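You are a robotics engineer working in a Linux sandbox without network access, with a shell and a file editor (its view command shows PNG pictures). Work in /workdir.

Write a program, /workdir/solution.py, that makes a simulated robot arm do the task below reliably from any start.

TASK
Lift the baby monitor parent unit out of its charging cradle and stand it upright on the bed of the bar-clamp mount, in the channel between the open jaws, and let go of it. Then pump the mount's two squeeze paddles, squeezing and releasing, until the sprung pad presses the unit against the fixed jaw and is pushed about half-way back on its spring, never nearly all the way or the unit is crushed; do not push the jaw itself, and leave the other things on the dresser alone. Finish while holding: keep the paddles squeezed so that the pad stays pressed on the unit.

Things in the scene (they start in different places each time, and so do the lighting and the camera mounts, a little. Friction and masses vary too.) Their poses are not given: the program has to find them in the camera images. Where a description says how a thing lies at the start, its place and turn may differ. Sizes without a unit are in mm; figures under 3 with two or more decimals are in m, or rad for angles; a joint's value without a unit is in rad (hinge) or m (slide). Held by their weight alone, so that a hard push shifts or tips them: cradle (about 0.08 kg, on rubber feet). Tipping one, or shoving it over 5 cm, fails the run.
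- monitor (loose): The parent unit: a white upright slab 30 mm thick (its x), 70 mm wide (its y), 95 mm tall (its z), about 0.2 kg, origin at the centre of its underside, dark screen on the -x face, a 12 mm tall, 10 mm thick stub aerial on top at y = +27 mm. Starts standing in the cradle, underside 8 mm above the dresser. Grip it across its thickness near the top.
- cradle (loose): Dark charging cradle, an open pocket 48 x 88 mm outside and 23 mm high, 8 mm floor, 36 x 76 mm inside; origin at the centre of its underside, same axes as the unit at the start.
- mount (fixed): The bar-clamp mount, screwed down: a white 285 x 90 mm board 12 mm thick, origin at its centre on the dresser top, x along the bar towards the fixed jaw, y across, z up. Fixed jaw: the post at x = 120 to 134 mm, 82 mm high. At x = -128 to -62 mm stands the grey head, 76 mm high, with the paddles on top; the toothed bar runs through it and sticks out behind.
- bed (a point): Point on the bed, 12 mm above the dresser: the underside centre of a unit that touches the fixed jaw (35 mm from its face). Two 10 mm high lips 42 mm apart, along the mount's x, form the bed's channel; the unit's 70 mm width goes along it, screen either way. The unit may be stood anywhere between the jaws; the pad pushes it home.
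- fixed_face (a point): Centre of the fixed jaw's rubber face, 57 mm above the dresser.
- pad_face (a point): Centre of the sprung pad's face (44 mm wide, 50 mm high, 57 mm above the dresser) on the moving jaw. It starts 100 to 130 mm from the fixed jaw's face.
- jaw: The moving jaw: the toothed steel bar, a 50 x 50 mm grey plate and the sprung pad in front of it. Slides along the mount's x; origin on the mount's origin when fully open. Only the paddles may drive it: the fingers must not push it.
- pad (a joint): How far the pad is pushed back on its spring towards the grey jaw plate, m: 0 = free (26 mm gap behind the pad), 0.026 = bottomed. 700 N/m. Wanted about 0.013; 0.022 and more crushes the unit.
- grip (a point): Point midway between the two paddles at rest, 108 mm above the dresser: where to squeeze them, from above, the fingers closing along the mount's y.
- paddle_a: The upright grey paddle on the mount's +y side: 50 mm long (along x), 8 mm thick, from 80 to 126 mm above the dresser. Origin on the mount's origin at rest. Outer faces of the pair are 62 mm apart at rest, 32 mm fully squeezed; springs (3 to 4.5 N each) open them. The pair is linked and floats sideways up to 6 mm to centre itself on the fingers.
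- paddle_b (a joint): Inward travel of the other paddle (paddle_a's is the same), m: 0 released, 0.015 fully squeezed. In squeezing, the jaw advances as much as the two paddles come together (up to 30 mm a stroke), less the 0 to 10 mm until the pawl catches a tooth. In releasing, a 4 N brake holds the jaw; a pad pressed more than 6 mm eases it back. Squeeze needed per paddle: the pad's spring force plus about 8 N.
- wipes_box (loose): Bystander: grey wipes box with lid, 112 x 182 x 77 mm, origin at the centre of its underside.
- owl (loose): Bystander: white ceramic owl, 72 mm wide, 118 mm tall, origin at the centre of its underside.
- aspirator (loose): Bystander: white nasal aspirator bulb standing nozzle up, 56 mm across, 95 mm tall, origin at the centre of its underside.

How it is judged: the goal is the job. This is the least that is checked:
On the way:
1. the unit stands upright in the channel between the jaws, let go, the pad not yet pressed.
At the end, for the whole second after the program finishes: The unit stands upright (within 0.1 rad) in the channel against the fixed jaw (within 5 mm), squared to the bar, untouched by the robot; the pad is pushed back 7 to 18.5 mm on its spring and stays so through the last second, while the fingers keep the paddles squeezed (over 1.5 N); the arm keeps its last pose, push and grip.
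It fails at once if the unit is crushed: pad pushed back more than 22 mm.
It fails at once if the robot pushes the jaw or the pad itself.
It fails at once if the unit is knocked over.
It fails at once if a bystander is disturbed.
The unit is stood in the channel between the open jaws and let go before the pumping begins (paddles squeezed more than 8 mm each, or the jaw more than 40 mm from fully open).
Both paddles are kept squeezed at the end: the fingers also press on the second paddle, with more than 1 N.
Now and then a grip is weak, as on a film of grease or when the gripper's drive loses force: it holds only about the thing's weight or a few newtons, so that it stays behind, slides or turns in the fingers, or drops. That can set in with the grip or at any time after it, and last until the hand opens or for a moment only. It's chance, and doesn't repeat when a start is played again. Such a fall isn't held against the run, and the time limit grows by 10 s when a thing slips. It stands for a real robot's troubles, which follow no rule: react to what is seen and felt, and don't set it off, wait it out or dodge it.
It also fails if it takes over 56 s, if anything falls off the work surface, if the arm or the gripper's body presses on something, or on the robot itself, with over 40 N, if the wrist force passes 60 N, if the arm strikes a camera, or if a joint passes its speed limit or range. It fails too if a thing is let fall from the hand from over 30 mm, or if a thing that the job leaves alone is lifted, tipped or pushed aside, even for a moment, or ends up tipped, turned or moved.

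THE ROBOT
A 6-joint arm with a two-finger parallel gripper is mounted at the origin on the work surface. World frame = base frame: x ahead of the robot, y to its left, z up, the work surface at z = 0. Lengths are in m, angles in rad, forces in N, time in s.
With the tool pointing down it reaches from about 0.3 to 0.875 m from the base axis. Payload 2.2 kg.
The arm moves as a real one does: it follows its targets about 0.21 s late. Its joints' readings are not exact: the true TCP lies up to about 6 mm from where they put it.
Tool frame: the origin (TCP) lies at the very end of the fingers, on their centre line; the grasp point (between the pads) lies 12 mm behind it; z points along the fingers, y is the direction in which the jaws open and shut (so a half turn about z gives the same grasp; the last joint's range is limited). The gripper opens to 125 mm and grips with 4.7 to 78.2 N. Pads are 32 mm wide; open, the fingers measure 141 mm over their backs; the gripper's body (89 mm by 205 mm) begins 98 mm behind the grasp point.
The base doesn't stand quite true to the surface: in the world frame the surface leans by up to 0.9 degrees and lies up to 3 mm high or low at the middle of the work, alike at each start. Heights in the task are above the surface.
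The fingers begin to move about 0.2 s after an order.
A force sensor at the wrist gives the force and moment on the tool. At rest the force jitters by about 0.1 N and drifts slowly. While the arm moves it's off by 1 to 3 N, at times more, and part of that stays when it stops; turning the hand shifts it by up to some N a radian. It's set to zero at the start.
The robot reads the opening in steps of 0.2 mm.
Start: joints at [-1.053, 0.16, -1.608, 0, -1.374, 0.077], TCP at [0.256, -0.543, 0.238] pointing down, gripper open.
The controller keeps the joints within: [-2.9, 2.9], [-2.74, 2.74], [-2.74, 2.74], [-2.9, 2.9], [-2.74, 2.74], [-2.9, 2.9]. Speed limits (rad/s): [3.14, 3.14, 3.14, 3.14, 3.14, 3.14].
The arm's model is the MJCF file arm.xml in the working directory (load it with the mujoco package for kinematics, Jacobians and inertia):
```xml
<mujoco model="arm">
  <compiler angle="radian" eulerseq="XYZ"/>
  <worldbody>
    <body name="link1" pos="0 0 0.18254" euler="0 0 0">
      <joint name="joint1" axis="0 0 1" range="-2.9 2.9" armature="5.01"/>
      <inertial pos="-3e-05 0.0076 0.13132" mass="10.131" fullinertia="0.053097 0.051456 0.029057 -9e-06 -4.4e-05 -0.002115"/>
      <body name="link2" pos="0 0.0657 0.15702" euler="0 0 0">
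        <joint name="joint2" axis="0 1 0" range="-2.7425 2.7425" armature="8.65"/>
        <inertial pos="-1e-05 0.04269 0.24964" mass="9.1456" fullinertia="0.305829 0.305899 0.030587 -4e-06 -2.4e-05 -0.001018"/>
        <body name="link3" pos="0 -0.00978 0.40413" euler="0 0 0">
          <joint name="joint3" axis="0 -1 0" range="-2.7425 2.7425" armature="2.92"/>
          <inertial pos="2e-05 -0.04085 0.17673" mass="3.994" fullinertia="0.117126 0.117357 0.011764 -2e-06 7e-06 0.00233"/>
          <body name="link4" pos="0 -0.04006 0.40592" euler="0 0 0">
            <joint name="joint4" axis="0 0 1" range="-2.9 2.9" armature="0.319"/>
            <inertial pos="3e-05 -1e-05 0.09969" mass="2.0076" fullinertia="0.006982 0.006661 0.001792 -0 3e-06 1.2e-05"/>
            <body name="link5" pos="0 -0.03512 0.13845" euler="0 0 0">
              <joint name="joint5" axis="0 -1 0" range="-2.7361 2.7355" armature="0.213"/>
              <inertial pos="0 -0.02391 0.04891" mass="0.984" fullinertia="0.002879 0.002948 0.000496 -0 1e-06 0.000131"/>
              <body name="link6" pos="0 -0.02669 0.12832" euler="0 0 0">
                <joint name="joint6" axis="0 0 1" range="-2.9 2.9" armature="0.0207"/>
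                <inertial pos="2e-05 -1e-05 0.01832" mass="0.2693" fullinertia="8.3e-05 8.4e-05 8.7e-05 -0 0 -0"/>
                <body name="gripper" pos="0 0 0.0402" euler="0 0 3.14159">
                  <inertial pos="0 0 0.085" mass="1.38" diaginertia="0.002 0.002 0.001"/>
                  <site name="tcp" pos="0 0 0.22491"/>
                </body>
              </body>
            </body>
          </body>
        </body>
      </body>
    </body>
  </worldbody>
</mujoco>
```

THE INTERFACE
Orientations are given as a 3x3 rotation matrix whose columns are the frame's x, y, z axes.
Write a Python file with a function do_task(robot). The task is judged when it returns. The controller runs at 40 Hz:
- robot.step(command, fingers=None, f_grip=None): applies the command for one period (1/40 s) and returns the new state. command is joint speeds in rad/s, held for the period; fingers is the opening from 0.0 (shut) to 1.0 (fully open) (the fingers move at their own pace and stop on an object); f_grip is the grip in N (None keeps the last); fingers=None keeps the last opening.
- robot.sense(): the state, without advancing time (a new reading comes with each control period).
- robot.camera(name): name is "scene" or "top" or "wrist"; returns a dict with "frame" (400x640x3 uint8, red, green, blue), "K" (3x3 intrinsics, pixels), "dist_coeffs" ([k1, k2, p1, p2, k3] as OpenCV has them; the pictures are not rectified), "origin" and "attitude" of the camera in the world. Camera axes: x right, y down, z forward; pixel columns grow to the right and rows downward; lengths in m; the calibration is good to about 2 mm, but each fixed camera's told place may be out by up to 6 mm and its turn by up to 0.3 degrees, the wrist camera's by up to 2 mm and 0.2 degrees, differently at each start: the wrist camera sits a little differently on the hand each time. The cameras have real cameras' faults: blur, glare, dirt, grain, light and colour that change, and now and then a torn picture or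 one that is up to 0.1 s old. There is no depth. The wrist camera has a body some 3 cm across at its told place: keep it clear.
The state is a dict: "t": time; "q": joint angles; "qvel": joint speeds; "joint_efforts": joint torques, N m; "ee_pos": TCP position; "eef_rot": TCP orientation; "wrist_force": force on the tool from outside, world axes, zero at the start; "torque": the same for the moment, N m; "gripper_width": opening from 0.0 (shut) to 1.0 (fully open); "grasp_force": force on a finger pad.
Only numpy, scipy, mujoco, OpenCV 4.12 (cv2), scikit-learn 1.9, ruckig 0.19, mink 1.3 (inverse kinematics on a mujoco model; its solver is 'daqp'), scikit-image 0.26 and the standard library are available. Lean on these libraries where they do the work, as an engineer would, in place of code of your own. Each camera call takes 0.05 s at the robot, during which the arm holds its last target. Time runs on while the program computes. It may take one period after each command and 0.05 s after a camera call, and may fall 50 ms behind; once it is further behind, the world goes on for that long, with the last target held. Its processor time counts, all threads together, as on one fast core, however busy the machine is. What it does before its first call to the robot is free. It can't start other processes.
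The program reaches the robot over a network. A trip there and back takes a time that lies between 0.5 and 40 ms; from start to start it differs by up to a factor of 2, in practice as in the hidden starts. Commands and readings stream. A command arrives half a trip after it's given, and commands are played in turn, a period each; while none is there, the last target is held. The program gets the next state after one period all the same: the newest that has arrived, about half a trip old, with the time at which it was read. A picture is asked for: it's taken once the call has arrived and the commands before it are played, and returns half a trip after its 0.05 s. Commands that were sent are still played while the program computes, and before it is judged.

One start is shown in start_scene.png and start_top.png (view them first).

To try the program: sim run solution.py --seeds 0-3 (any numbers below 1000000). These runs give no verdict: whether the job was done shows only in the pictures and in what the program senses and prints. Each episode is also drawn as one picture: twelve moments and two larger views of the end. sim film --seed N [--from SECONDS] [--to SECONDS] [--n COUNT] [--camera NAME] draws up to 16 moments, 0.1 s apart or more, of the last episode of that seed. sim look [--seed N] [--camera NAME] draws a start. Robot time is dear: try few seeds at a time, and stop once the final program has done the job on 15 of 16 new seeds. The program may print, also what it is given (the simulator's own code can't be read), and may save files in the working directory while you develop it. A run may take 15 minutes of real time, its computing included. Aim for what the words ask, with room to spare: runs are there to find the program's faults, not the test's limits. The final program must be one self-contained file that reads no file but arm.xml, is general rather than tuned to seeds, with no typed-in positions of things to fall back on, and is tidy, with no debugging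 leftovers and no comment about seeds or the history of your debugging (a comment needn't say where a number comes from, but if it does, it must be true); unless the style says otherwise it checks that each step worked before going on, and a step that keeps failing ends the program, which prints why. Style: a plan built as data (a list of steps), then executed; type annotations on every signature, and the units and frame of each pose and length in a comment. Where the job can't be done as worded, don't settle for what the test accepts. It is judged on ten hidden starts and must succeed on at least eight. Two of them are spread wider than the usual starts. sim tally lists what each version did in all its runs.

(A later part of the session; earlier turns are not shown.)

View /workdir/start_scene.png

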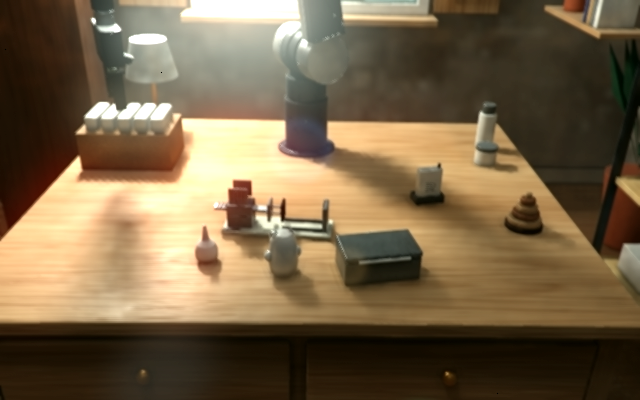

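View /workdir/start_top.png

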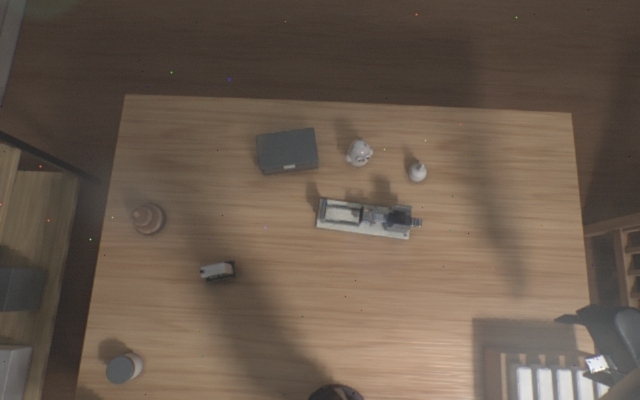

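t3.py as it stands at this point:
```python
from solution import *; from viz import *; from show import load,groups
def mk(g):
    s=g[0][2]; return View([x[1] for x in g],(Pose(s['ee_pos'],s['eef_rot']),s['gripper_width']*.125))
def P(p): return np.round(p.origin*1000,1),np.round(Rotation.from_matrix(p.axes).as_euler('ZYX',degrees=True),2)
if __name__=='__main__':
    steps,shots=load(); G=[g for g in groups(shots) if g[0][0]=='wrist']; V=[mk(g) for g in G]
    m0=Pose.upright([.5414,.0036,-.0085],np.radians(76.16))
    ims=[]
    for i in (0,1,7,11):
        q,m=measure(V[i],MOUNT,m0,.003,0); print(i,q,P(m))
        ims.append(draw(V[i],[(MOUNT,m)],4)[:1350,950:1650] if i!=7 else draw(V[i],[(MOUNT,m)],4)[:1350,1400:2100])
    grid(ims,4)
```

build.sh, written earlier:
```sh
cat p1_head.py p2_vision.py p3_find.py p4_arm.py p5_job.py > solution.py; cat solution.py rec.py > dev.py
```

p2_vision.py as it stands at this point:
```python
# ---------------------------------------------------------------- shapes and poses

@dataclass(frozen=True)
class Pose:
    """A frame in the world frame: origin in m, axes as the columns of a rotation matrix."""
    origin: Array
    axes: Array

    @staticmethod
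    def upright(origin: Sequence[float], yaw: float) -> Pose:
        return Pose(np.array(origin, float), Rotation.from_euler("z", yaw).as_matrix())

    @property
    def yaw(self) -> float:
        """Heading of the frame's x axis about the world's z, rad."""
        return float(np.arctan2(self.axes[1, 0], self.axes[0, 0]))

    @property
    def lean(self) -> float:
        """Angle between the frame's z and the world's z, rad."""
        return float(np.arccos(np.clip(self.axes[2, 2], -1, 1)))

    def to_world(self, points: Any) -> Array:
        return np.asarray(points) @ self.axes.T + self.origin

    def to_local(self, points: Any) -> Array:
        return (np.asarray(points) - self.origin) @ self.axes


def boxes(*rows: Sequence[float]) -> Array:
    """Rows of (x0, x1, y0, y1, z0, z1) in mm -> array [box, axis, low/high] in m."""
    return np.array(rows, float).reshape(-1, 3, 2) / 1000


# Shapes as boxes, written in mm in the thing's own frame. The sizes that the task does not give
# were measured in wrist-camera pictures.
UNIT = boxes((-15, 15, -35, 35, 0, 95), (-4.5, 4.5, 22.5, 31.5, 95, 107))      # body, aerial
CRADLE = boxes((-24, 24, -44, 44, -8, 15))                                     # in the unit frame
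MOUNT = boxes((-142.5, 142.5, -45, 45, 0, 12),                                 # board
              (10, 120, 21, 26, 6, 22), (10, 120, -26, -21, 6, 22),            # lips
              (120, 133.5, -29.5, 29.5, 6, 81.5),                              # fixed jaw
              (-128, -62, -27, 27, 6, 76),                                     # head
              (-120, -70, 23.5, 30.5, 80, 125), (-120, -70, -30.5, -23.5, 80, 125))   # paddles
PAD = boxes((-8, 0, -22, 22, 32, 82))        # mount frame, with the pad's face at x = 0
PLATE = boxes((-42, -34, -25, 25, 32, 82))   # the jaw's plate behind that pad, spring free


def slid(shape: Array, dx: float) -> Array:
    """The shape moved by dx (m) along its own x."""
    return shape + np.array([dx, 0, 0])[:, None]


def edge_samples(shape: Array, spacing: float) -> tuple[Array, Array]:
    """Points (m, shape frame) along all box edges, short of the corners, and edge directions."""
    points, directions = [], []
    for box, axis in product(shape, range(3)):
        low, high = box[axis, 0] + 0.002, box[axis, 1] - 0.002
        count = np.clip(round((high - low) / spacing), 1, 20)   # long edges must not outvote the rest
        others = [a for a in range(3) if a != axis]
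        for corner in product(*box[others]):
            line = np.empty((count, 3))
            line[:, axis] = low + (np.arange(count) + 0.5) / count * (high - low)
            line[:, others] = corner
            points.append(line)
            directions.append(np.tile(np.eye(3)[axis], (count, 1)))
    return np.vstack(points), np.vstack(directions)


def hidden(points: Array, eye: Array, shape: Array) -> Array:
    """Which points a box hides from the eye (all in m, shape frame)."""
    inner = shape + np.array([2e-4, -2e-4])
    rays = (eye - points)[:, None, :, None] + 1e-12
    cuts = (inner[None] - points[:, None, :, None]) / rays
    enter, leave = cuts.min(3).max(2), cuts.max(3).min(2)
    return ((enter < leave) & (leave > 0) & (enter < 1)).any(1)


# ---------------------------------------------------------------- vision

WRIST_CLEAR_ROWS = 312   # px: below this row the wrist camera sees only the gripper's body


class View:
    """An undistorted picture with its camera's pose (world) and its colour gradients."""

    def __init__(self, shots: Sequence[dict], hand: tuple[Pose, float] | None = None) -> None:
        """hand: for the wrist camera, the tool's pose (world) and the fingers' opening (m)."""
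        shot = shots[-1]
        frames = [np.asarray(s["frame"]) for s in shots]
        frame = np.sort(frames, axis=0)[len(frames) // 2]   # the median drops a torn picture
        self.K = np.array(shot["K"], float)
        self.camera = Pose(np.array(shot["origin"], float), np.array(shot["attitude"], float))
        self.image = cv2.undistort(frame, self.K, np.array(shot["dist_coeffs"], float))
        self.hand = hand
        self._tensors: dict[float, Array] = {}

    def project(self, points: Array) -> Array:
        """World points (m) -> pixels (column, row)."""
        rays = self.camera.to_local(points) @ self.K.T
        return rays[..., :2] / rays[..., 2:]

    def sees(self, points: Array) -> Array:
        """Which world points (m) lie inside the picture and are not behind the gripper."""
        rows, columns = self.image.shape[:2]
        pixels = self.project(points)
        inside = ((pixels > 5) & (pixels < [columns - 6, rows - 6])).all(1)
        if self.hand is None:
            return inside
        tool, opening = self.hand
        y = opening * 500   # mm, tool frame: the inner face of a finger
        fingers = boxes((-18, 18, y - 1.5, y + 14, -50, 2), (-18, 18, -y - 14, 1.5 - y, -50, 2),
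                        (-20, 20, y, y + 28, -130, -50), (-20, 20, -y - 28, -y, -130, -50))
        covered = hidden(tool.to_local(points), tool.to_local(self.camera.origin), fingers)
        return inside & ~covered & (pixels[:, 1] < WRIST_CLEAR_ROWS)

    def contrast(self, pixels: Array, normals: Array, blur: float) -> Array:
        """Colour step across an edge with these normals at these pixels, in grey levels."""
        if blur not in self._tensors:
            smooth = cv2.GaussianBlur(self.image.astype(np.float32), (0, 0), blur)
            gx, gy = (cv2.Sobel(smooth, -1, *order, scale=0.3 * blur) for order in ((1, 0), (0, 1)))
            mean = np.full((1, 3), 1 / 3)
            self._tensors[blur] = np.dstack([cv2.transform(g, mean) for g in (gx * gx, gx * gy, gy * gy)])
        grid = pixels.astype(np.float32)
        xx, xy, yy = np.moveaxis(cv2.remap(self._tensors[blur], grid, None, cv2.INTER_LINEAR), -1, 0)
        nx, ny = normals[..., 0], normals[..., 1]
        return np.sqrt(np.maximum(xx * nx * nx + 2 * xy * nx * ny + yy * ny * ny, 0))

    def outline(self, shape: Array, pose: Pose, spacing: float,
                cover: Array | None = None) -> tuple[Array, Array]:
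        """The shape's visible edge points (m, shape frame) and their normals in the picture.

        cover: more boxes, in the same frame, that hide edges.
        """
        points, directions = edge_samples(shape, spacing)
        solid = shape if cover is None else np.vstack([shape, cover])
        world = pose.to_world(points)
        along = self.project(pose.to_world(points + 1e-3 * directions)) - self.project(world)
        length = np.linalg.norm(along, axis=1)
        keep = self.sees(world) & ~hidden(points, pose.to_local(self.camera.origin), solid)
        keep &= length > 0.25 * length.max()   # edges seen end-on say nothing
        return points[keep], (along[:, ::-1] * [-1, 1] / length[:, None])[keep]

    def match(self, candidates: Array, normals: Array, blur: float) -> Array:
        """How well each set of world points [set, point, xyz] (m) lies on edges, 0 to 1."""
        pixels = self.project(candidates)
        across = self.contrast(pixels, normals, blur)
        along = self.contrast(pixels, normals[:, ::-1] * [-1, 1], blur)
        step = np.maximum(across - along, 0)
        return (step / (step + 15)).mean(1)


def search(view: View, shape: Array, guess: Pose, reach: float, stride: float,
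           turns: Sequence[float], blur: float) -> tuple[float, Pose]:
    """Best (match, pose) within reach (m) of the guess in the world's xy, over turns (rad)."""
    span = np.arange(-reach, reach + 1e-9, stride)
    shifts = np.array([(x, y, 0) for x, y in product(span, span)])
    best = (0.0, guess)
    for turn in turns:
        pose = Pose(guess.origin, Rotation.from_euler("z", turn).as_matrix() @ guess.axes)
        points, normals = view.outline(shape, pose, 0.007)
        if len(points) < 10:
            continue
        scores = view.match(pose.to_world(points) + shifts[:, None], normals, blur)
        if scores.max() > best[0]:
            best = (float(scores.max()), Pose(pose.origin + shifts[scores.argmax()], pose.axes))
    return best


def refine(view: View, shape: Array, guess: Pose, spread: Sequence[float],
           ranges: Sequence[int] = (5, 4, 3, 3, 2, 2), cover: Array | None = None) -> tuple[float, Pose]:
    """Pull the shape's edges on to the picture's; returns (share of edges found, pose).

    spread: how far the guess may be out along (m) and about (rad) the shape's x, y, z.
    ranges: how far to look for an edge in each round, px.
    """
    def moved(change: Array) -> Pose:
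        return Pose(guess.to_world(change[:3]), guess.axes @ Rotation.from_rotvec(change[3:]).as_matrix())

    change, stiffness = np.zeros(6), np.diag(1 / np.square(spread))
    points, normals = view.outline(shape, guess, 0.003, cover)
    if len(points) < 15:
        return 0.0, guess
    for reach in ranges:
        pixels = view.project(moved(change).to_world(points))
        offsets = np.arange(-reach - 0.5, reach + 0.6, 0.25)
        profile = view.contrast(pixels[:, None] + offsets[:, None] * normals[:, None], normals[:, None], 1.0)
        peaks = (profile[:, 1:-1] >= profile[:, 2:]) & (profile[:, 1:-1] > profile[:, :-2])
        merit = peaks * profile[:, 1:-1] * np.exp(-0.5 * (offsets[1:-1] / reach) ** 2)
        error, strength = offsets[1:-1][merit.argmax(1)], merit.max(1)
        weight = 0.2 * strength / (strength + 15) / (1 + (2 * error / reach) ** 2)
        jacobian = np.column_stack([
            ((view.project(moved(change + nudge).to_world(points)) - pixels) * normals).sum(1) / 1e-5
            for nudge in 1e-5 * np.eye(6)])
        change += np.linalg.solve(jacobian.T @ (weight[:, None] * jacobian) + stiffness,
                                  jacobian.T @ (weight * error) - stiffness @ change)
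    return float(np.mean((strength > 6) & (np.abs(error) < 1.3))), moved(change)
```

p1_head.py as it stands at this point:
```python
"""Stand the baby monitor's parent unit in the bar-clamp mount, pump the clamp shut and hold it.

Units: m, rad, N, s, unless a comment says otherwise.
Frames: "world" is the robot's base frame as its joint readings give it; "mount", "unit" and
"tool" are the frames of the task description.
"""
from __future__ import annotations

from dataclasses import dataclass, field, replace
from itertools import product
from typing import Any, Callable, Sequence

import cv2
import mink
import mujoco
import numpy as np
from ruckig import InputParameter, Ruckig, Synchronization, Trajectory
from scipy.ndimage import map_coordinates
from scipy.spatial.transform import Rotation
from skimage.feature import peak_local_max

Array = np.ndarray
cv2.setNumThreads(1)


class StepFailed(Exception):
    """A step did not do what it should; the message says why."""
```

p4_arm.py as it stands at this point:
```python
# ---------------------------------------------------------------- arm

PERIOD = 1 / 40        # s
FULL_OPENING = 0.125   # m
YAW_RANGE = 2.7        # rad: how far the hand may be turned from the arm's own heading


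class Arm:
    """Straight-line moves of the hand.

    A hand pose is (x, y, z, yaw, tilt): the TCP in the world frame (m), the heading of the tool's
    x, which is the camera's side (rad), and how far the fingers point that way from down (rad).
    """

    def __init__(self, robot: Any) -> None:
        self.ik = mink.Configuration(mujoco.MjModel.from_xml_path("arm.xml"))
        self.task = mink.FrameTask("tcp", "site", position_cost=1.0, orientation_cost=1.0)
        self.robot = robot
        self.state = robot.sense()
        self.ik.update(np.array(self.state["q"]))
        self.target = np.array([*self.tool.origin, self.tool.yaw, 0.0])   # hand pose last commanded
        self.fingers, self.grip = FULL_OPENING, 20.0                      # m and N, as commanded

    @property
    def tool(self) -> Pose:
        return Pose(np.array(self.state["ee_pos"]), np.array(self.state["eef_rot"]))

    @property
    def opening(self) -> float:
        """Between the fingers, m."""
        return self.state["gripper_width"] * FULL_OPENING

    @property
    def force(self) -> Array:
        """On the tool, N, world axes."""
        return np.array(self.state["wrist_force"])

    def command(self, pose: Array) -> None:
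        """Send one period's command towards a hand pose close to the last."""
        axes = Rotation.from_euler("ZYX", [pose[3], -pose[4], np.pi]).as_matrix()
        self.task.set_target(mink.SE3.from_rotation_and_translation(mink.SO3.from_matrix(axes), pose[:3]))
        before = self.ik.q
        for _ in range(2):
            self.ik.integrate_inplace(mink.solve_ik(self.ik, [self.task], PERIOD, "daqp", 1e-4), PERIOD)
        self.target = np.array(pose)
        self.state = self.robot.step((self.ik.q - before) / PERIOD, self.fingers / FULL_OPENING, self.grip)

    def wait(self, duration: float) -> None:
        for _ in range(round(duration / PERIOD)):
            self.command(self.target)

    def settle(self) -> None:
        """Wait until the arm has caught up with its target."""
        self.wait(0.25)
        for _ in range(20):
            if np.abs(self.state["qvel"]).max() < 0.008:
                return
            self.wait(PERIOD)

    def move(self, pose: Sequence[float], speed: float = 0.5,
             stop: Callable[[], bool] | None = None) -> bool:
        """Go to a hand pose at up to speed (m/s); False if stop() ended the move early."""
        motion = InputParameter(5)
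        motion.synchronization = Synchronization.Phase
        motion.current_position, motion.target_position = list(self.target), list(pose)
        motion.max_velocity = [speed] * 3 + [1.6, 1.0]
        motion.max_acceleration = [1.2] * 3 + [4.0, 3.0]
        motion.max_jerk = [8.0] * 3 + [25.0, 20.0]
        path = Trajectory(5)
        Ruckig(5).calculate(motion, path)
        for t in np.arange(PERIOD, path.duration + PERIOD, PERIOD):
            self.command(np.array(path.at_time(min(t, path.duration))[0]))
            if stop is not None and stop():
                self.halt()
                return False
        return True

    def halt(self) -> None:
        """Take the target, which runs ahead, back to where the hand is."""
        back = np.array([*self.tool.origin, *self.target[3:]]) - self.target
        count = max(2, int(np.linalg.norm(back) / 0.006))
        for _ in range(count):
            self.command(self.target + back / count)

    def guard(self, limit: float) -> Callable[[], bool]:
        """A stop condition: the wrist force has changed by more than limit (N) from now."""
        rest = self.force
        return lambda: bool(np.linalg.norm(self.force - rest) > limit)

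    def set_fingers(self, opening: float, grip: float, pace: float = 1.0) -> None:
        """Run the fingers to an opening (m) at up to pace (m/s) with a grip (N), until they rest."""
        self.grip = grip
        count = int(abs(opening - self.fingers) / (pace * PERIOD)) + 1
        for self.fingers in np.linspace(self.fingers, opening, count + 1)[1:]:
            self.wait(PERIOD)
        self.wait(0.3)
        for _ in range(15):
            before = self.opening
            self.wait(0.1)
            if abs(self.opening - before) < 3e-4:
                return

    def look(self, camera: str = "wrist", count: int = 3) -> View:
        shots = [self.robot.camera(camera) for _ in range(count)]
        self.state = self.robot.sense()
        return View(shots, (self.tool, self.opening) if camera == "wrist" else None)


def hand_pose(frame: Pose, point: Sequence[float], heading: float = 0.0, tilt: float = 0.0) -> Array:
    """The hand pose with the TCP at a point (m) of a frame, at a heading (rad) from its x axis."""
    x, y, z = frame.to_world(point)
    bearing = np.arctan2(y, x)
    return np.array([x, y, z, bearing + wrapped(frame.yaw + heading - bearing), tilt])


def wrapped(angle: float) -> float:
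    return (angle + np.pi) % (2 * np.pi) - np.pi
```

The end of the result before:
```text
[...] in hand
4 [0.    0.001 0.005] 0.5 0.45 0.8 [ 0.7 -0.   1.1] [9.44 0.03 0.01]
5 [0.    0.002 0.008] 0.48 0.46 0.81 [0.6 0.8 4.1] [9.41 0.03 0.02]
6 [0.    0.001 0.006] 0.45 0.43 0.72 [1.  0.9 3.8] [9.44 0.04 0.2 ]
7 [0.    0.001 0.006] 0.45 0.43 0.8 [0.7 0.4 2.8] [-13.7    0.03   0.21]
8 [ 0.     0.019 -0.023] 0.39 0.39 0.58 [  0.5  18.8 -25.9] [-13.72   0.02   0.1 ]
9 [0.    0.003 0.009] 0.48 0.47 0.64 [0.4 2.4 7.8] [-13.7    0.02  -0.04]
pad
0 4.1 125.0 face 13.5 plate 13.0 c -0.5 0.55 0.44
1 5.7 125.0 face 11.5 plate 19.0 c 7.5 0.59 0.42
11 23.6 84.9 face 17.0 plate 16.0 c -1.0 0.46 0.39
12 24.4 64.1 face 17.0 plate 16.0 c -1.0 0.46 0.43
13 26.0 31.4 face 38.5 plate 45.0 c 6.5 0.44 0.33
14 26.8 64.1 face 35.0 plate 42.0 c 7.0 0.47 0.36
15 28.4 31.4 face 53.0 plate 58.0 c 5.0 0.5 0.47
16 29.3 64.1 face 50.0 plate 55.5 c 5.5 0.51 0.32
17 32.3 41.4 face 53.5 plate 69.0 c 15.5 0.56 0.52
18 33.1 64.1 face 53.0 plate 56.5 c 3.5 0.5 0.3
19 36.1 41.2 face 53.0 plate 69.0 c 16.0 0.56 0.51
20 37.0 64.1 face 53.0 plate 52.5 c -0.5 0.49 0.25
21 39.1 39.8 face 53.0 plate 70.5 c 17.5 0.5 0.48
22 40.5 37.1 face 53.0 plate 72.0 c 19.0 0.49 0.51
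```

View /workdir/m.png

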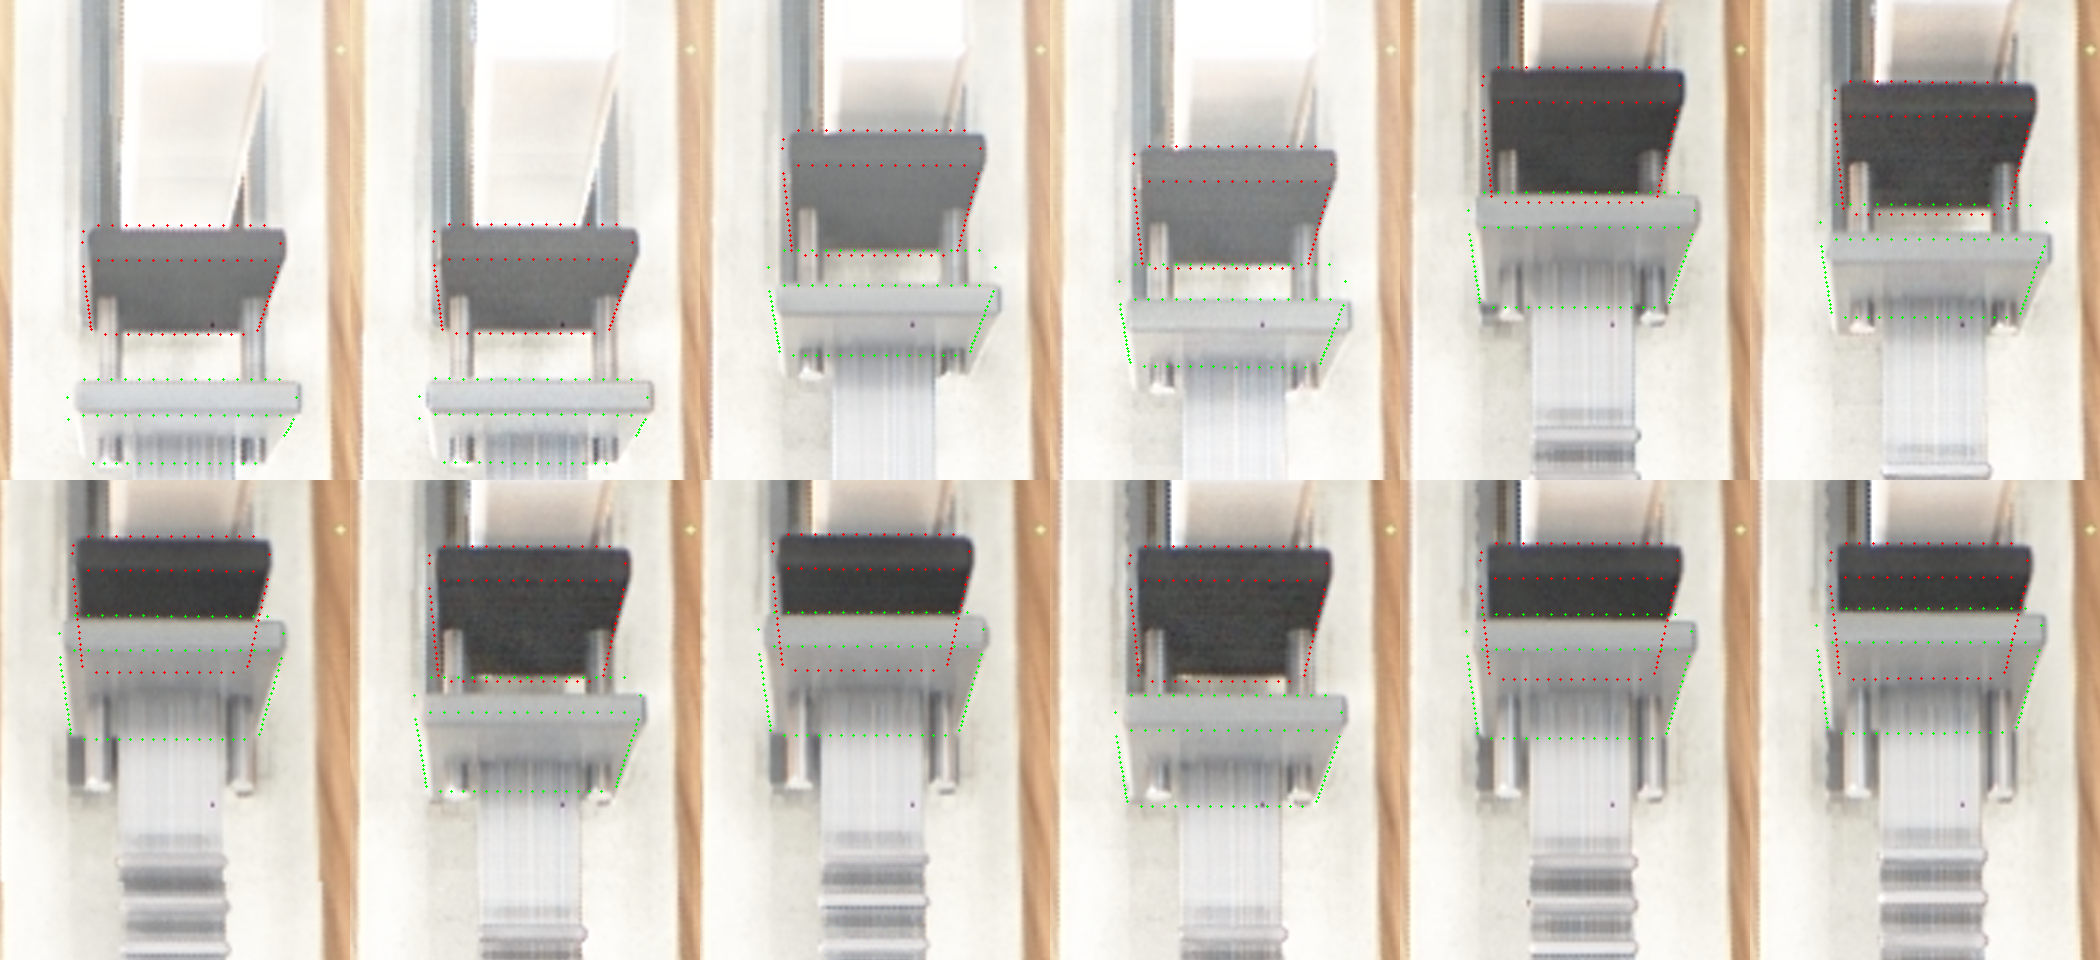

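```bash
cd /workdir; python - <<'E'
s=open('p2_vision.py').read()
old=s[s.index("# Shapes as boxes"):s.index("def edge_samples")]
s=s.replace(old,'''# Shapes as boxes, written in mm in the thing's own frame, as their rounded edges look. The sizes
# that the task does not give were measured in wrist-camera pictures.
UNIT = boxes((-14.6, 14.6, -34.6, 34.6, 0, 95), (-4.5, 4.5, 22.5, 31.5, 90, 107))     # body, aerial
DOCKED_UNIT = np.vstack([UNIT, boxes((-24, 24, -44, 44, -8, 15))])                    # with its cradle
MOUNT = boxes((-142.5, 142.5, -45, 45, 0, 12),                                        # board
              (10, 120, 21, 26, 6, 22), (10, 120, -26, -21, 6, 22),                   # lips
              (120, 134, -30, 30, 6, 82),                                             # fixed jaw
              (-128, -62, -27, 27, 6, 76),                                            # head
              (-120, -70, 23, 31, 80, 126), (-120, -70, -31, -23, 80, 126))           # paddles


''')
s=s.replace('''    def outline(self, shape: Array, pose: Pose, spacing: float,
                cover: Array | None = None) -> tuple[Array, Array]:
        """The shape's visible edge points (m, shape frame) and their normals in the picture.

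        cover: more boxes, in the same frame, that hide edges.
        """
''','''    def outline(self, shape: Array, pose: Pose, spacing: float) -> tuple[Array, Array]:
        """The shape's visible edge points (m, shape frame) and their normals in the picture."""
''').replace("        solid = shape if cover is None else np.vstack([shape, cover])\n","").replace("origin), solid)","origin), shape)")
s=s.replace("ranges: Sequence[int] = (5, 4, 3, 3, 2, 2), cover: Array | None = None)","ranges: Sequence[int])").replace("0.003, cover)","0.003)")
open('p2_vision.py','w').write(s)
s=open('p3_find.py').read()
s+='''PAD_TOP = 0.082      # m, mount frame z of the top of the pad and of the jaw's plate
PAD_SPAN = 0.034     # m from the pad's face to the plate, spring free: the pad's 8 mm and the gap


def read_pad(view: View, mount: Pose) -> tuple[float, float]:
    """(x of the pad's face in the mount frame, how far it is pushed back), m, seen from behind.

    The dark pad shows as a band from its face back to the plate that hides the rest of it. If its
    lower edge shows instead, it is pushed back by a few mm at most, which is given as 0.
    """
    x, y = np.arange(-0.06, 0.062, 0.00025), np.linspace(-0.01, 0.01, 15)
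    grid = mount.to_world(np.dstack([*np.meshgrid(x, y), np.full((len(y), len(x)), PAD_TOP)]))
    strip = cv2.remap(view.image, view.project(grid).astype(np.float32), None, cv2.INTER_LINEAR,
                      borderMode=cv2.BORDER_REPLICATE)
    rise = gaussian_filter1d(np.log(np.median(strip.mean(2), axis=0) + 20), 3, order=1)
    length = x[:, None] - x[None]   # [face, back end]
    merit = np.sqrt(np.outer(rise.clip(0), (-rise).clip(0))) * ((length > 0.007) & (length < PAD_SPAN + 0.002))
    face, back = np.unravel_index(merit.argmax(), merit.shape)
    if merit[face, back] < 0.012:
        raise StepFailed("the pad cannot be made out")
    eye = mount.to_local(view.camera.origin)
    whole = 0.008 + (x[face] - 0.008 - eye[0]) * 0.05 / (eye[2] - PAD_TOP + 0.05)   # top and 50 mm of back
    return float(x[face]), float(PAD_SPAN - length[face, back] if length[face, back] < whole - 0.002 else 0)


class SlipWatch:
    """Tells from the wrist camera whether the unit still sits in the hand as it was gripped."""

    HALF, RANGE = 22, 40   # px: half the side of the patch watched, and how far it is looked for

    def __init__(self, view: View, mark: Array) -> None:
        """mark: the point of the unit to watch (m, world)."""
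        self.pixel = view.project(mark).round().astype(int)
        self.patch = self._around(view, self.HALF)

    def _around(self, view: View, half: int) -> Array:
        grey = cv2.cvtColor(view.image, cv2.COLOR_RGB2GRAY)
        return cv2.getRectSubPix(grey, (2 * half + 1, 2 * half + 1), tuple(map(float, self.pixel)))

    def shift(self, view: View) -> float:
        """How far the patch has moved, px; infinite if it is gone."""
        likeness = cv2.matchTemplate(self._around(view, self.HALF + self.RANGE), self.patch, cv2.TM_CCOEFF_NORMED)
        _, best, _, place = cv2.minMaxLoc(likeness)
        return float(np.hypot(*(np.array(place) - self.RANGE))) if best > 0.55 else np.inf


'''
open('p3_find.py','w').write(s)
s=open('p1_head.py').read()
s=s.replace("import map_coordinates","import binary_opening, gaussian_filter1d").replace("dataclass, field, replace","dataclass")
open('p1_head.py','w').write(s)
E
cat > p5_job.py <<'E'
# ---------------------------------------------------------------- the job

GRIP_HEIGHT = 0.054     # m, unit frame z of the TCP: the pads cover the top 41 mm
UNIT_OPENING = 0.062    # m between the fingers before and after holding the unit
UNIT_GRIP = 30.0        # N
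CARRY_HEIGHT = 0.035    # m from the dresser to the carried unit: if it slides, it lands still between the fingers
OVER_HEIGHT = 0.14      # m, the same where it has to pass over things
CLEAR_HEIGHT = 0.15     # m, world z at which the empty hand's TCP clears everything
BED_HEIGHT = 0.012      # m, mount frame z
STAND_X = 0.073         # m, mount frame: where the unit is stood, 12 mm short of the fixed jaw
GATE_Y = 0.085          # m, mount frame: beside the board, from where the unit goes in between the jaws
PADDLE_POINT = (-0.093, 0.0, 0.098)   # m, mount frame: the TCP on the paddles
PADDLE_TILT = 0.33      # rad: leaning the hand lets the wrist camera see the pad
PADDLES_FREE, PADDLES_SHUT = 0.062, 0.033   # m over the paddles' outer faces
FACE_HOME = 0.05        # m, mount frame x of the pad's face with the unit against the fixed jaw
PAD_GOAL, PAD_SLACK = 0.013, 0.002          # m pushed back
PAD_RATE = 700.0        # N/m
SQUEEZE_BASE = 10.5     # N allowed on top of the pad's force: the mechanism's 8 N and a margin


class Job:
    """The steps of the task, and what they have found out. All poses are in the world frame."""

    def __init__(self, robot: Any) -> None:
        self.arm = Arm(robot)
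        self.mount_guesses: list[Pose] = []
        self.unit_guesses: list[Pose] = []
        self.clutter = np.empty((0, 3))   # m, world: points of the other things on the dresser
        self.mount = self.unit = self.dock = Pose.upright((0, 0, 0), 0)   # until measured
        self.docked, self.lost = True, False   # the unit is in its cradle; it has left the hand unseen
        self.watch: SlipWatch | None = None
        self.weight = 0.0         # N, of the unit as the wrist feels it
        self.squeeze_extra = 0.0  # N added when the mechanism proves stiff

    # -- finding things

    def survey(self) -> None:
        views = [self.arm.look("top"), self.arm.look("scene")]
        dresser = GreyMap(views[0])
        mounts = candidates(views, MOUNT, dresser.patches((0.3, 0.095), 2, dresser.in_reach), 0.0,
                            [turn + flip for turn in (-0.05, 0, 0.05) for flip in (0, np.pi)])
        if not mounts:
            raise StepFailed("the top camera shows no mount")
        free = ~dresser.on(mounts[0][1], (0.18, 0.07))
        units = candidates(views, DOCKED_UNIT, dresser.patches((0.048, 0.085), 8, dresser.in_reach & free),
                           0.008, np.radians(np.arange(0, 180, 12)))
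        if not units:
            raise StepFailed("the top camera shows no unit")
        self.mount_guesses, self.unit_guesses = ([pose for _, pose in found] for found in (mounts, units))
        self.clutter = dresser.points[binary_opening(dresser.grey > 0.5, np.ones((5, 5))) & free]
        self.arm.move(self.arm.target + [0, 0, 0.03, 0, 0])

    def look_from(self, pose: Array) -> View:
        """A wrist picture from a hand pose, reached without sweeping low over the dresser."""
        arm = self.arm
        if arm.target[2] < CLEAR_HEIGHT - 0.02:
            arm.move([*arm.target[:2], CLEAR_HEIGHT, *arm.target[3:]], 0.3)
        arm.move(pose)
        arm.settle()
        return arm.look()

    def measure_mount(self) -> None:
        share, whole = measure(self.look_from(hand_pose(self.mount_guesses[0], (-0.02, 0, 0.21))),
                               MOUNT, self.mount_guesses[0], 0.024, 0.105)
        if share < 0.5:
            self.mount_guesses.append(self.mount_guesses.pop(0))
            raise StepFailed(f"the wrist camera finds only {share:.0%} of the mount's edges")
        close_share, close = measure(self.look_from(hand_pose(whole, (0.04, 0, CLEAR_HEIGHT))), MOUNT, whole, 0.003, 0)
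        bed = close.to_world((STAND_X, 0, BED_HEIGHT))
        if np.abs(whole.to_local(bed)[:2] - (STAND_X, 0)).max() > 0.005:
            raise StepFailed("two views of the mount disagree")
        level = Pose.upright((0, 0, 0), whole.yaw)
        self.mount = Pose(bed - level.to_world((STAND_X, 0, BED_HEIGHT)), level.axes)
        print(f"  mount at {describe(self.mount)}, edges found {share:.0%} and {close_share:.0%}", describe(whole), describe(close))

    def measure_unit(self) -> None:
        guess = self.unit_guesses[0]
        if np.sin(guess.yaw - self.arm.target[3]) > 0:   # the half turn nearer to the hand's heading
            guess = half_turned(guess)
        self.arm.fingers = UNIT_OPENING + 0.02
        view = self.look_from(hand_pose(guess, (0, -0.035, 0.165), np.pi / 2))
        shape = DOCKED_UNIT if self.docked else UNIT
        if self.lost:
            guess = search(view, shape, guess, 0.08, 0.004, np.radians(np.arange(-90, 90, 6)), 2.0)[1]
        share, unit = measure(view, shape, guess, 0.024, 0.21)
        if share < 0.55:
            self.unit_guesses.append(self.unit_guesses.pop(0))
            raise StepFailed(f"the wrist camera finds only {share:.0%} of an upright unit's edges")
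        self.unit = Pose.upright(unit.origin, aerial_ahead(view, unit).yaw)
        self.unit_guesses, self.lost = [self.unit], False
        if self.docked:
            self.dock = self.unit
        print(f"  unit at {describe(self.unit)}, edges found {share:.0%}")

    # -- moving the unit

    def unit_stands(self) -> bool:
        """Whether the unit, as last measured, stands in the channel between the jaws."""
        x, y, z = self.mount.to_local(self.unit.origin)
        askew = abs(np.cos(self.unit.yaw - self.mount.yaw))
        return 0.04 < x < 0.09 and abs(y) < 0.008 and abs(z - BED_HEIGHT) < 0.015 and askew < 0.15

    def grip_unit(self) -> None:
        arm = self.arm
        heading = np.pi / 2 if can_reach(hand_pose(self.unit, (0, 0, 0), np.pi / 2)) else -np.pi / 2
        arm.fingers = UNIT_OPENING
        arm.move(hand_pose(self.unit, (0, 0, 0.125), heading))
        arm.wait(0.1)
        if not arm.move(hand_pose(self.unit, (0, 0, GRIP_HEIGHT), heading), 0.12, arm.guard(8)):
            raise StepFailed("a finger met something on the way down")
        arm.set_fingers(0.04, UNIT_GRIP, rest=False)
        arm.set_fingers(0.02, UNIT_GRIP, 0.06)
        if abs(arm.opening - 0.03) > 0.003:
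            raise StepFailed(f"the fingers closed to {arm.opening * 1000:.0f} mm, not on the unit's 30 mm")
        self.watch = SlipWatch(arm.look(), self.unit.to_world((0, 0.027 * np.sign(heading), 0.105)))

    def check_hold(self) -> None:
        if abs(self.arm.opening - 0.03) > 0.003:
            raise StepFailed("the unit has left the fingers")
        if self.watch.shift(self.arm.look(count=1)) > 3 and self.watch.shift(self.arm.look()) > 3:
            raise StepFailed("the unit has slid in the fingers")

    def lift_unit(self) -> None:
        arm = self.arm
        resting = arm.force[2]
        rest_height = 0.008 if self.docked else max(0.0, self.unit.origin[2] - self.mount.origin[2])
        if not arm.move(arm.target + [0, 0, CARRY_HEIGHT - min(rest_height, BED_HEIGHT), 0, 0], 0.12, arm.guard(12)):
            raise StepFailed("the unit is caught")
        arm.wait(0.25)
        self.check_hold()
        self.weight = resting - arm.force[2]

    def carry_to(self, pose: Array, speed: float) -> None:
        """Move the held unit, stopping for a look whenever the wrist stops feeling its weight."""
        arm = self.arm
        for _ in range(4):
            bumped, loaded, recent = arm.guard(8), arm.force[2], deque([0.0] * 4, maxlen=4)

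            def trouble() -> bool:
                recent.append(arm.force[2] - loaded)
                return bumped() or arm.opening < 0.027 or np.mean(recent) > np.clip(0.7 * self.weight, 1.4, 2)

            arrived = arm.move(pose, speed, trouble)
            arm.wait(0.15)
            self.check_hold()
            if arrived:
                return
            if bumped():
                break
            print("  false alarm")
        raise StepFailed("the unit met something on the way")

    def route(self) -> list[tuple[float, float, float]]:
        """Points (m, mount frame) for the unit's underside: low and in from the side if the way is free."""
        start = self.mount.to_local(self.arm.target[:3])[:2]
        end = (STAND_X, 0.0, CARRY_HEIGHT)
        if abs(start[0] - STAND_X) < 0.008 and abs(start[1]) < GATE_Y:
            return [(STAND_X, start[1], CARRY_HEIGHT), end]
        clutter = self.mount.to_local(self.clutter[np.hypot(*(self.clutter - self.dock.origin).T[:2]) > 0.075])
        near_side = np.copysign(GATE_Y, self.mount.to_local((0, 0, 0))[1])
        for side, corner in product((near_side, -near_side), (None, 0.2, -0.26)):
            way = [(STAND_X, side)] if corner is None else [(corner, side), (STAND_X, side)]
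            swept = np.vstack([np.linspace(a, b, 30) for a, b in zip([start, *way], way)])
            on_mount = (np.abs(swept - (-0.03, 0)) < (0.215, 0.07)).all(1).any()
            if not on_mount and cdist(swept, clutter[:, :2]).min(initial=1.0) > 0.06:
                return [(x, y, CARRY_HEIGHT) for x, y in way] + [end]
        return [(*start, OVER_HEIGHT), (STAND_X, 0.0, OVER_HEIGHT), end]

    def carry_unit(self) -> None:
        headings = sorted((0.0, np.pi), key=lambda h: abs(hand_pose(self.mount, (STAND_X, 0, 0), h)[3] - self.arm.target[3]))
        heading = next(h for h in headings if can_reach(hand_pose(self.mount, (STAND_X, 0, 0), h)))
        points = self.route()
        print("  route", np.round(points, 3).tolist(), "weight", self.weight)
        for point in points:
            self.carry_to(hand_pose(self.mount, np.add(point, (0, 0, GRIP_HEIGHT)), heading),
                          0.12 if point is points[-1] else 0.2)

    def lower_to(self, height: float) -> bool:
        """Lower the TCP gently to a world z (m); True if the unit was felt to land before that."""
        arm = self.arm
        landed = not arm.move([*arm.target[:2], height, *arm.target[3:]], 0.025, arm.guard(4.5))
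        arm.wait(0.1)
        return landed

    def stand_unit(self) -> None:
        bed = self.mount.to_world((STAND_X, 0, BED_HEIGHT + GRIP_HEIGHT))[2]
        if not self.lower_to(bed - 0.014):
            raise StepFailed("the unit was not felt to land on the bed")
        print("  landed", self.arm.tool.origin[2] - bed)
        if self.arm.tool.origin[2] > bed + 0.012:
            raise StepFailed("the unit landed above the bed")
        self.let_go()

    def let_go(self) -> None:
        """Open the fingers around the standing unit and note where it should be."""
        arm = self.arm
        self.unit = Pose.upright(arm.tool.origin - (0, 0, GRIP_HEIGHT), arm.target[3] - np.pi / 2)
        self.unit_guesses = [self.unit]
        self.docked = np.hypot(*(self.unit.origin - self.dock.origin)[:2]) < 0.01
        arm.set_fingers(0.036, UNIT_GRIP, 0.06, rest=False)
        arm.set_fingers(UNIT_OPENING, UNIT_GRIP, 0.15)

    def put_down(self) -> None:
        """After a slip or a bump: stand the unit on what is below it and open the hand."""
        arm = self.arm
        arm.settle()
        if abs(arm.opening - 0.03) < 0.003:
            self.lower_to(self.mount.origin[2] + GRIP_HEIGHT - 0.006)
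        self.let_go()
        self.unit_guesses = [Pose([*self.unit.origin[:2], self.mount.origin[2]] + np.array([0, 0, 0.006]), self.unit.axes)]
        self.lost = not self.docked

    def check_standing(self) -> None:
        self.measure_unit()
        if not self.unit_stands():
            raise StepFailed("the unit does not stand in the channel")

    # -- pumping

    def take_paddles(self) -> None:
        arm = self.arm
        arm.fingers = PADDLES_FREE + 0.024
        arm.move(hand_pose(self.mount, (*PADDLE_POINT[:2], CLEAR_HEIGHT + 0.005), 0, PADDLE_TILT))
        arm.wait(0.1)
        if not arm.move(hand_pose(self.mount, PADDLE_POINT, 0, PADDLE_TILT), 0.1, arm.guard(8)):
            raise StepFailed("a finger met something beside the paddles")
        self.release_paddles()
        arm.settle()

    def release_paddles(self) -> None:
        self.arm.set_fingers(PADDLES_FREE + 0.004, self.arm.grip, 0.15)

    def squeeze(self, opening: float, pressed: float) -> None:
        """Squeeze to an opening (m), with little more force than pushing the pad back by `pressed` (m) takes.

        The fingers hold by position: stalled on their force limit, they chatter against the spring.
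        """
        arm = self.arm
        grip = SQUEEZE_BASE + self.squeeze_extra + PAD_RATE * max(pressed, 0.007)
        arm.set_fingers(opening, grip, 0.05 if pressed < 0.005 else 0.025, rest=False)
        arm.wait(0.35)
        if arm.opening > opening + 0.002:
            self.squeeze_extra = min(self.squeeze_extra + 1, 2)
            raise StepFailed("the fingers lack the force to squeeze the paddles")

    def pump(self) -> None:
        arm = self.arm
        for _ in range(14):
            face, pressed = read_pad(arm.look(), self.mount)
            print(f"  {arm.state['t']:.1f} pad's face at {face * 1000:.1f} mm, pushed back {pressed * 1000:.1f} mm, "
                  f"fingers {arm.opening * 1000:.1f} mm, {arm.state['grasp_force']:.1f} N")
            if pressed > PAD_GOAL + 1.5 * PAD_SLACK:
                raise StepFailed("the pad is pushed back too far")
            if pressed > PAD_GOAL - PAD_SLACK:
                return
            if arm.opening < PADDLES_SHUT + 0.001:
                self.release_paddles()
                continue
            slack = 0.0 if pressed else FACE_HOME - face   # m the pad may still travel freely
            wanted = PAD_GOAL - pressed + slack - (0.0 if pressed else 0.003)
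            start = min(arm.opening, PADDLES_FREE)
            stroke = min(wanted, start - PADDLES_SHUT)
            self.squeeze(start - stroke, pressed + stroke - slack + (0.0 if pressed else 0.003))
        raise StepFailed("pumping does not press the pad")

    def hold(self) -> None:
        arm = self.arm
        arm.wait(0.3)
        face, pressed = read_pad(arm.look(), self.mount)
        force = arm.state["grasp_force"]
        print(f"  holding with {force:.1f} N, pad pushed back {pressed * 1000:.1f} mm")
        if abs(pressed - PAD_GOAL) > 2 * PAD_SLACK or force < 5:
            raise StepFailed("the squeeze does not hold")
        if abs(face - FACE_HOME) > 0.007:
            raise StepFailed("the pad does not hold the unit against the fixed jaw")


def half_turned(pose: Pose) -> Pose:
    return Pose(pose.origin, pose.axes * [-1, -1, 1])


def aerial_ahead(view: View, unit: Pose) -> Pose:
    """The unit's pose (world) or its half turn, whichever has the dark aerial at +y."""
    def brightness(pose: Pose) -> float:
        pixel = view.project(pose.to_world((0, 0.027, 0.107)))
        return cv2.getRectSubPix(view.image, (7, 7), tuple(map(float, pixel))).mean()

    return min(unit, half_turned(unit), key=brightness)


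def describe(pose: Pose) -> str:
    return f"{np.round(pose.origin * 1000, 1).tolist()} mm, yaw {np.degrees(pose.yaw):.1f} deg"


# ---------------------------------------------------------------- the plan

@dataclass(frozen=True)
class Step:
    """One step; it checks its own outcome and raises StepFailed if that is wrong."""
    name: str
    action: Callable[[Job], None]
    skip_if: Callable[[Job], bool] | None = None
    recover: Callable[[Job], None] | None = None   # run after a failure
    back_to: str | None = None                     # the step to go on from then; by default this one
    tries: int = 3


PLAN = [
    Step("survey the dresser", Job.survey),
    Step("measure the mount", Job.measure_mount),
    Step("measure the unit", Job.measure_unit),
    Step("grip the unit", Job.grip_unit, Job.unit_stands, Job.let_go, "measure the unit"),
    Step("lift the unit", Job.lift_unit, Job.unit_stands, Job.put_down, "measure the unit"),
    Step("carry the unit", Job.carry_unit, Job.unit_stands, Job.put_down, "measure the unit"),
    Step("stand the unit", Job.stand_unit, Job.unit_stands, Job.put_down, "measure the unit"),
    Step("check that it stands", Job.check_standing, back_to="measure the unit"),
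    Step("reach for the paddles", Job.take_paddles),
    Step("pump", Job.pump, recover=Job.release_paddles, tries=5),
    Step("hold", Job.hold, recover=Job.release_paddles, back_to="pump"),
]


def execute(plan: Sequence[Step], job: Job) -> None:
    names = [step.name for step in plan]
    failures: Counter[str] = Counter()
    index = 0
    while index < len(plan):
        step = plan[index]
        try:
            if step.skip_if is None or not step.skip_if(job):
                print(f"{job.arm.state['t']:5.1f} s: {step.name}")
                step.action(job)
            index += 1
        except StepFailed as reason:
            failures[step.name] += 1
            print(f"  failed: {reason}")
            if step.recover is not None:
                step.recover(job)
            if failures[step.name] >= step.tries:
                print(f"Giving up: '{step.name}' failed {step.tries} times, last because {reason}.")
                return
            index = names.index(step.back_to or step.name)
    print(f"{job.arm.state['t']:5.1f} s: done")


def do_task(robot: Any) -> None:
    execute(PLAN, Job(robot))
E
python - <<'E'
s=open('p1_head.py').read()
s=s.replace("from dataclasses","from collections import Counter, deque\nfrom dataclasses").replace("from scipy.spatial.transform","from scipy.spatial.distance import cdist\nfrom scipy.spatial.transform")
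open('p1_head.py','w').write(s)
s=open('p4_arm.py').read()
old=s[s.index("    def set_fingers"):s.index("    def look")]
s=s.replace(old,'''    def set_fingers(self, opening: float, grip: float, pace: float = 1.0, rest: bool = True) -> None:
        """Run the fingers to an opening (m) at up to pace (m/s) with a grip (N); rest: wait for them."""
        self.grip = grip
        count = int(abs(opening - self.fingers) / (pace * PERIOD)) + 1
        for self.fingers in np.linspace(self.fingers, opening, count + 1)[1:]:
            self.wait(PERIOD)
        if rest:
            self.wait(0.35)

''')
s=s.replace('''def wrapped''','''def can_reach(pose: Array) -> bool:
    """Whether the last joint's range allows a hand pose's yaw."""
    return abs(pose[3] - np.arctan2(pose[1], pose[0])) < YAW_RANGE


def wrapped''')
open('p4_arm.py','w').write(s)
E
sh build.sh; cat > t5.py <<'E'
from t3 import *
steps,shots=load(0); G=[g for g in groups(shots) if g[0][0]=='wrist']; V=[mk(g) for g in G]
m0=Pose.upright([.5414,.0036,-.005],np.radians(76.16))
for i in range(11,len(V)): print(i,round(V[i].hand[1]*1000,1),np.round(np.array(read_pad(V[i],m0))*1000,1))
tool=V[5].hand[0]; w=SlipWatch(V[5],tool.to_world((.027,0,-.051)))
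print([w.shift(v) for v in V[4:12]])
E
python t5.py && sim run dev.py --seeds 1-2
```

```text
11 84.9 [14.5  0. ]
12 64.1 [14.8  0. ]
13 31.4 [36.3  0. ]
14 64.1 [32.8  0. ]
15 31.4 [50.5  5.7]
16 64.1 [47.5  5.7]
17 41.4 [50.8 16. ]
18 64.1 [50.5  5. ]
19 41.2 [50.5 16.2]
20 64.1 [50.5  5. ]
21 39.8 [50.5 17.2]
22 37.1 [50.5 18.7]
[1.0, 0.0, 0.0, 0.0, 0.0, 2.8284271247461903, 37.73592452822641, 34.058772731852805]
seed 1: ran (29.15 s, 1.62 s of it while the program computed)
  peaks (forces smoothed over 0.04 s; joint_speed as a share of its limit): {'wrist_N': 12.82, 'joint_speed': 0.38}
  printed:
      0.0 s: survey the dresser
      1.6 s: measure the mount
      mount at [557.6, 92.3, -8.8] mm, yaw 103.3 deg, edges found 75% and 79% [558.1, 89.0, -1.9] mm, yaw 103.3 deg [557.1, 92.2, -8.8] mm, yaw 102.9 deg
      6.3 s: measure the unit
      unit at [443.9, 301.2, -3.3] mm, yaw -1.6 deg, edges found 88%
      8.1 s: grip the unit
     10.8 s: lift the unit
     11.6 s: carry the unit
      route [[0.2, 0.085, 0.035], [0.073, 0.085, 0.035], [0.073, 0.0, 0.035]] weight 7.733079491326403
     14.8 s: stand the unit
      landed -0.003205859095600304
     17.1 s: check that it stands
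      unit at [541.3, 164.6, 2.1] mm, yaw 13.2 deg, edges found 94%
     18.9 s: reach for the paddles
     21.6 s: pump
      21.7 pad's face at -1.0 mm, pushed back 0.0 mm, fingers 65.9 mm, 0.3 N
      23.0 pad's face at 24.8 mm, pushed back 0.0 mm, fingers 33.2 mm, 8.4 N
      23.7 pad's face at 22.3 mm, pushed back 0.0 mm, fingers 65.9 mm, 0.0 N
      25.0 pad's face at -43.5 mm, pushed back 27.0 mm, fingers 33.2 mm, 8.7 N
      failed: the pad is pushed back too far
     25.5 s: pump
      25.7 pad's face at -45.5 mm, pushed back 27.0 mm, fingers 65.9 mm, 0.0 N
      failed: the pad is pushed back too far
     26.1 s: pump
      26.3 pad's face at -45.2 mm, pushed back 27.0 mm, fingers 65.9 mm, 0.0 N
      failed: the pad is pushed back too far
     26.7 s: pump
      26.9 pad's face at -45.2 mm, pushed back 27.0 mm, fingers 65.9 mm, 0.0 N
      failed: the pad is pushed back too far
     27.3 s: pump
      27.5 pad's face at -44.5 mm, pushed back 27.0 mm, fingers 65.9 mm, 0.0 N
      failed: the pad is pushed back too far
    Giving up: 'pump' failed 5 times, last because the pad is pushed back too far.
    data/run_1799214305117.pkl
seed 2: ran (31.2 s, 1.68 s of it while the program computed)
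  peaks (forces smoothed over 0.04 s; joint_speed as a share of its limit): {'wrist_N': 15.64, 'joint_speed': 0.41}
  printed:
      0.0 s: survey the dresser
      1.6 s: measure the mount
      mount at [481.8, -82.7, -8.6] mm, yaw 78.5 deg, edges found 70% and 79% [481.5, -83.3, -4.7] mm, yaw 78.5 deg [481.3, -82.5, -9.0] mm, yaw 78.2 deg
      6.0 s: measure the unit
      unit at [511.9, 332.0, 3.8] mm, yaw 18.8 deg, edges found 93%
      8.1 s: grip the unit
     10.7 s: lift the unit
     11.5 s: carry the unit
      route [[0.073, 0.085, 0.035], [0.073, 0.0, 0.035]] weight 7.504229521495267
     14.9 s: stand the unit
      landed 0.004502580875969789
     16.8 s: check that it stands
      unit at [497.8, -13.2, -3.5] mm, yaw -12.3 deg, edges found 85%
     18.7 s: reach for the paddles
     21.3 s: pump
      21.5 pad's face at 11.0 mm, pushed back 0.0 mm, fingers 65.9 mm, 0.0 N
      22.7 pad's face at -50.5 mm, pushed back 27.0 mm, fingers 33.2 mm, 8.4 N
      failed: the pad is pushed back too far
     23.3 s: pump
      23.5 pad's face at 35.0 mm, pushed back 0.0 mm, fingers 65.9 mm, 0.0 N
      25.2 pad's face at 53.3 mm, pushed back 4.5 mm, fingers 37.3 mm, 8.6 N
      25.9 pad's face at 53.5 mm, pushed back 0.0 mm, fingers 33.2 mm, 10.9 N
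      26.7 pad's face at 52.0 mm, pushed back 0.0 mm, fingers 65.9 mm, 0.0 N
      27.7 pad's face at 53.5 mm, pushed back 0.0 mm, fingers 54.3 mm, 9.3 N
      28.5 pad's face at 53.8 mm, pushed back 8.0 mm, fingers 48.1 mm, 13.4 N
      29.3 pad's face at 53.8 mm, pushed back 12.2 mm, fingers 43.5 mm, 16.6 N
     29.3 s: hold
      holding with 16.6 N, pad pushed back 12.2 mm
     29.8 s: done
    data/run_1799214304628.pkl
seed 1 drawn, picture: /workdir/pics/film_17_1.png
seed 2 drawn, picture: /workdir/pics/film_17_2.png
2 run
```

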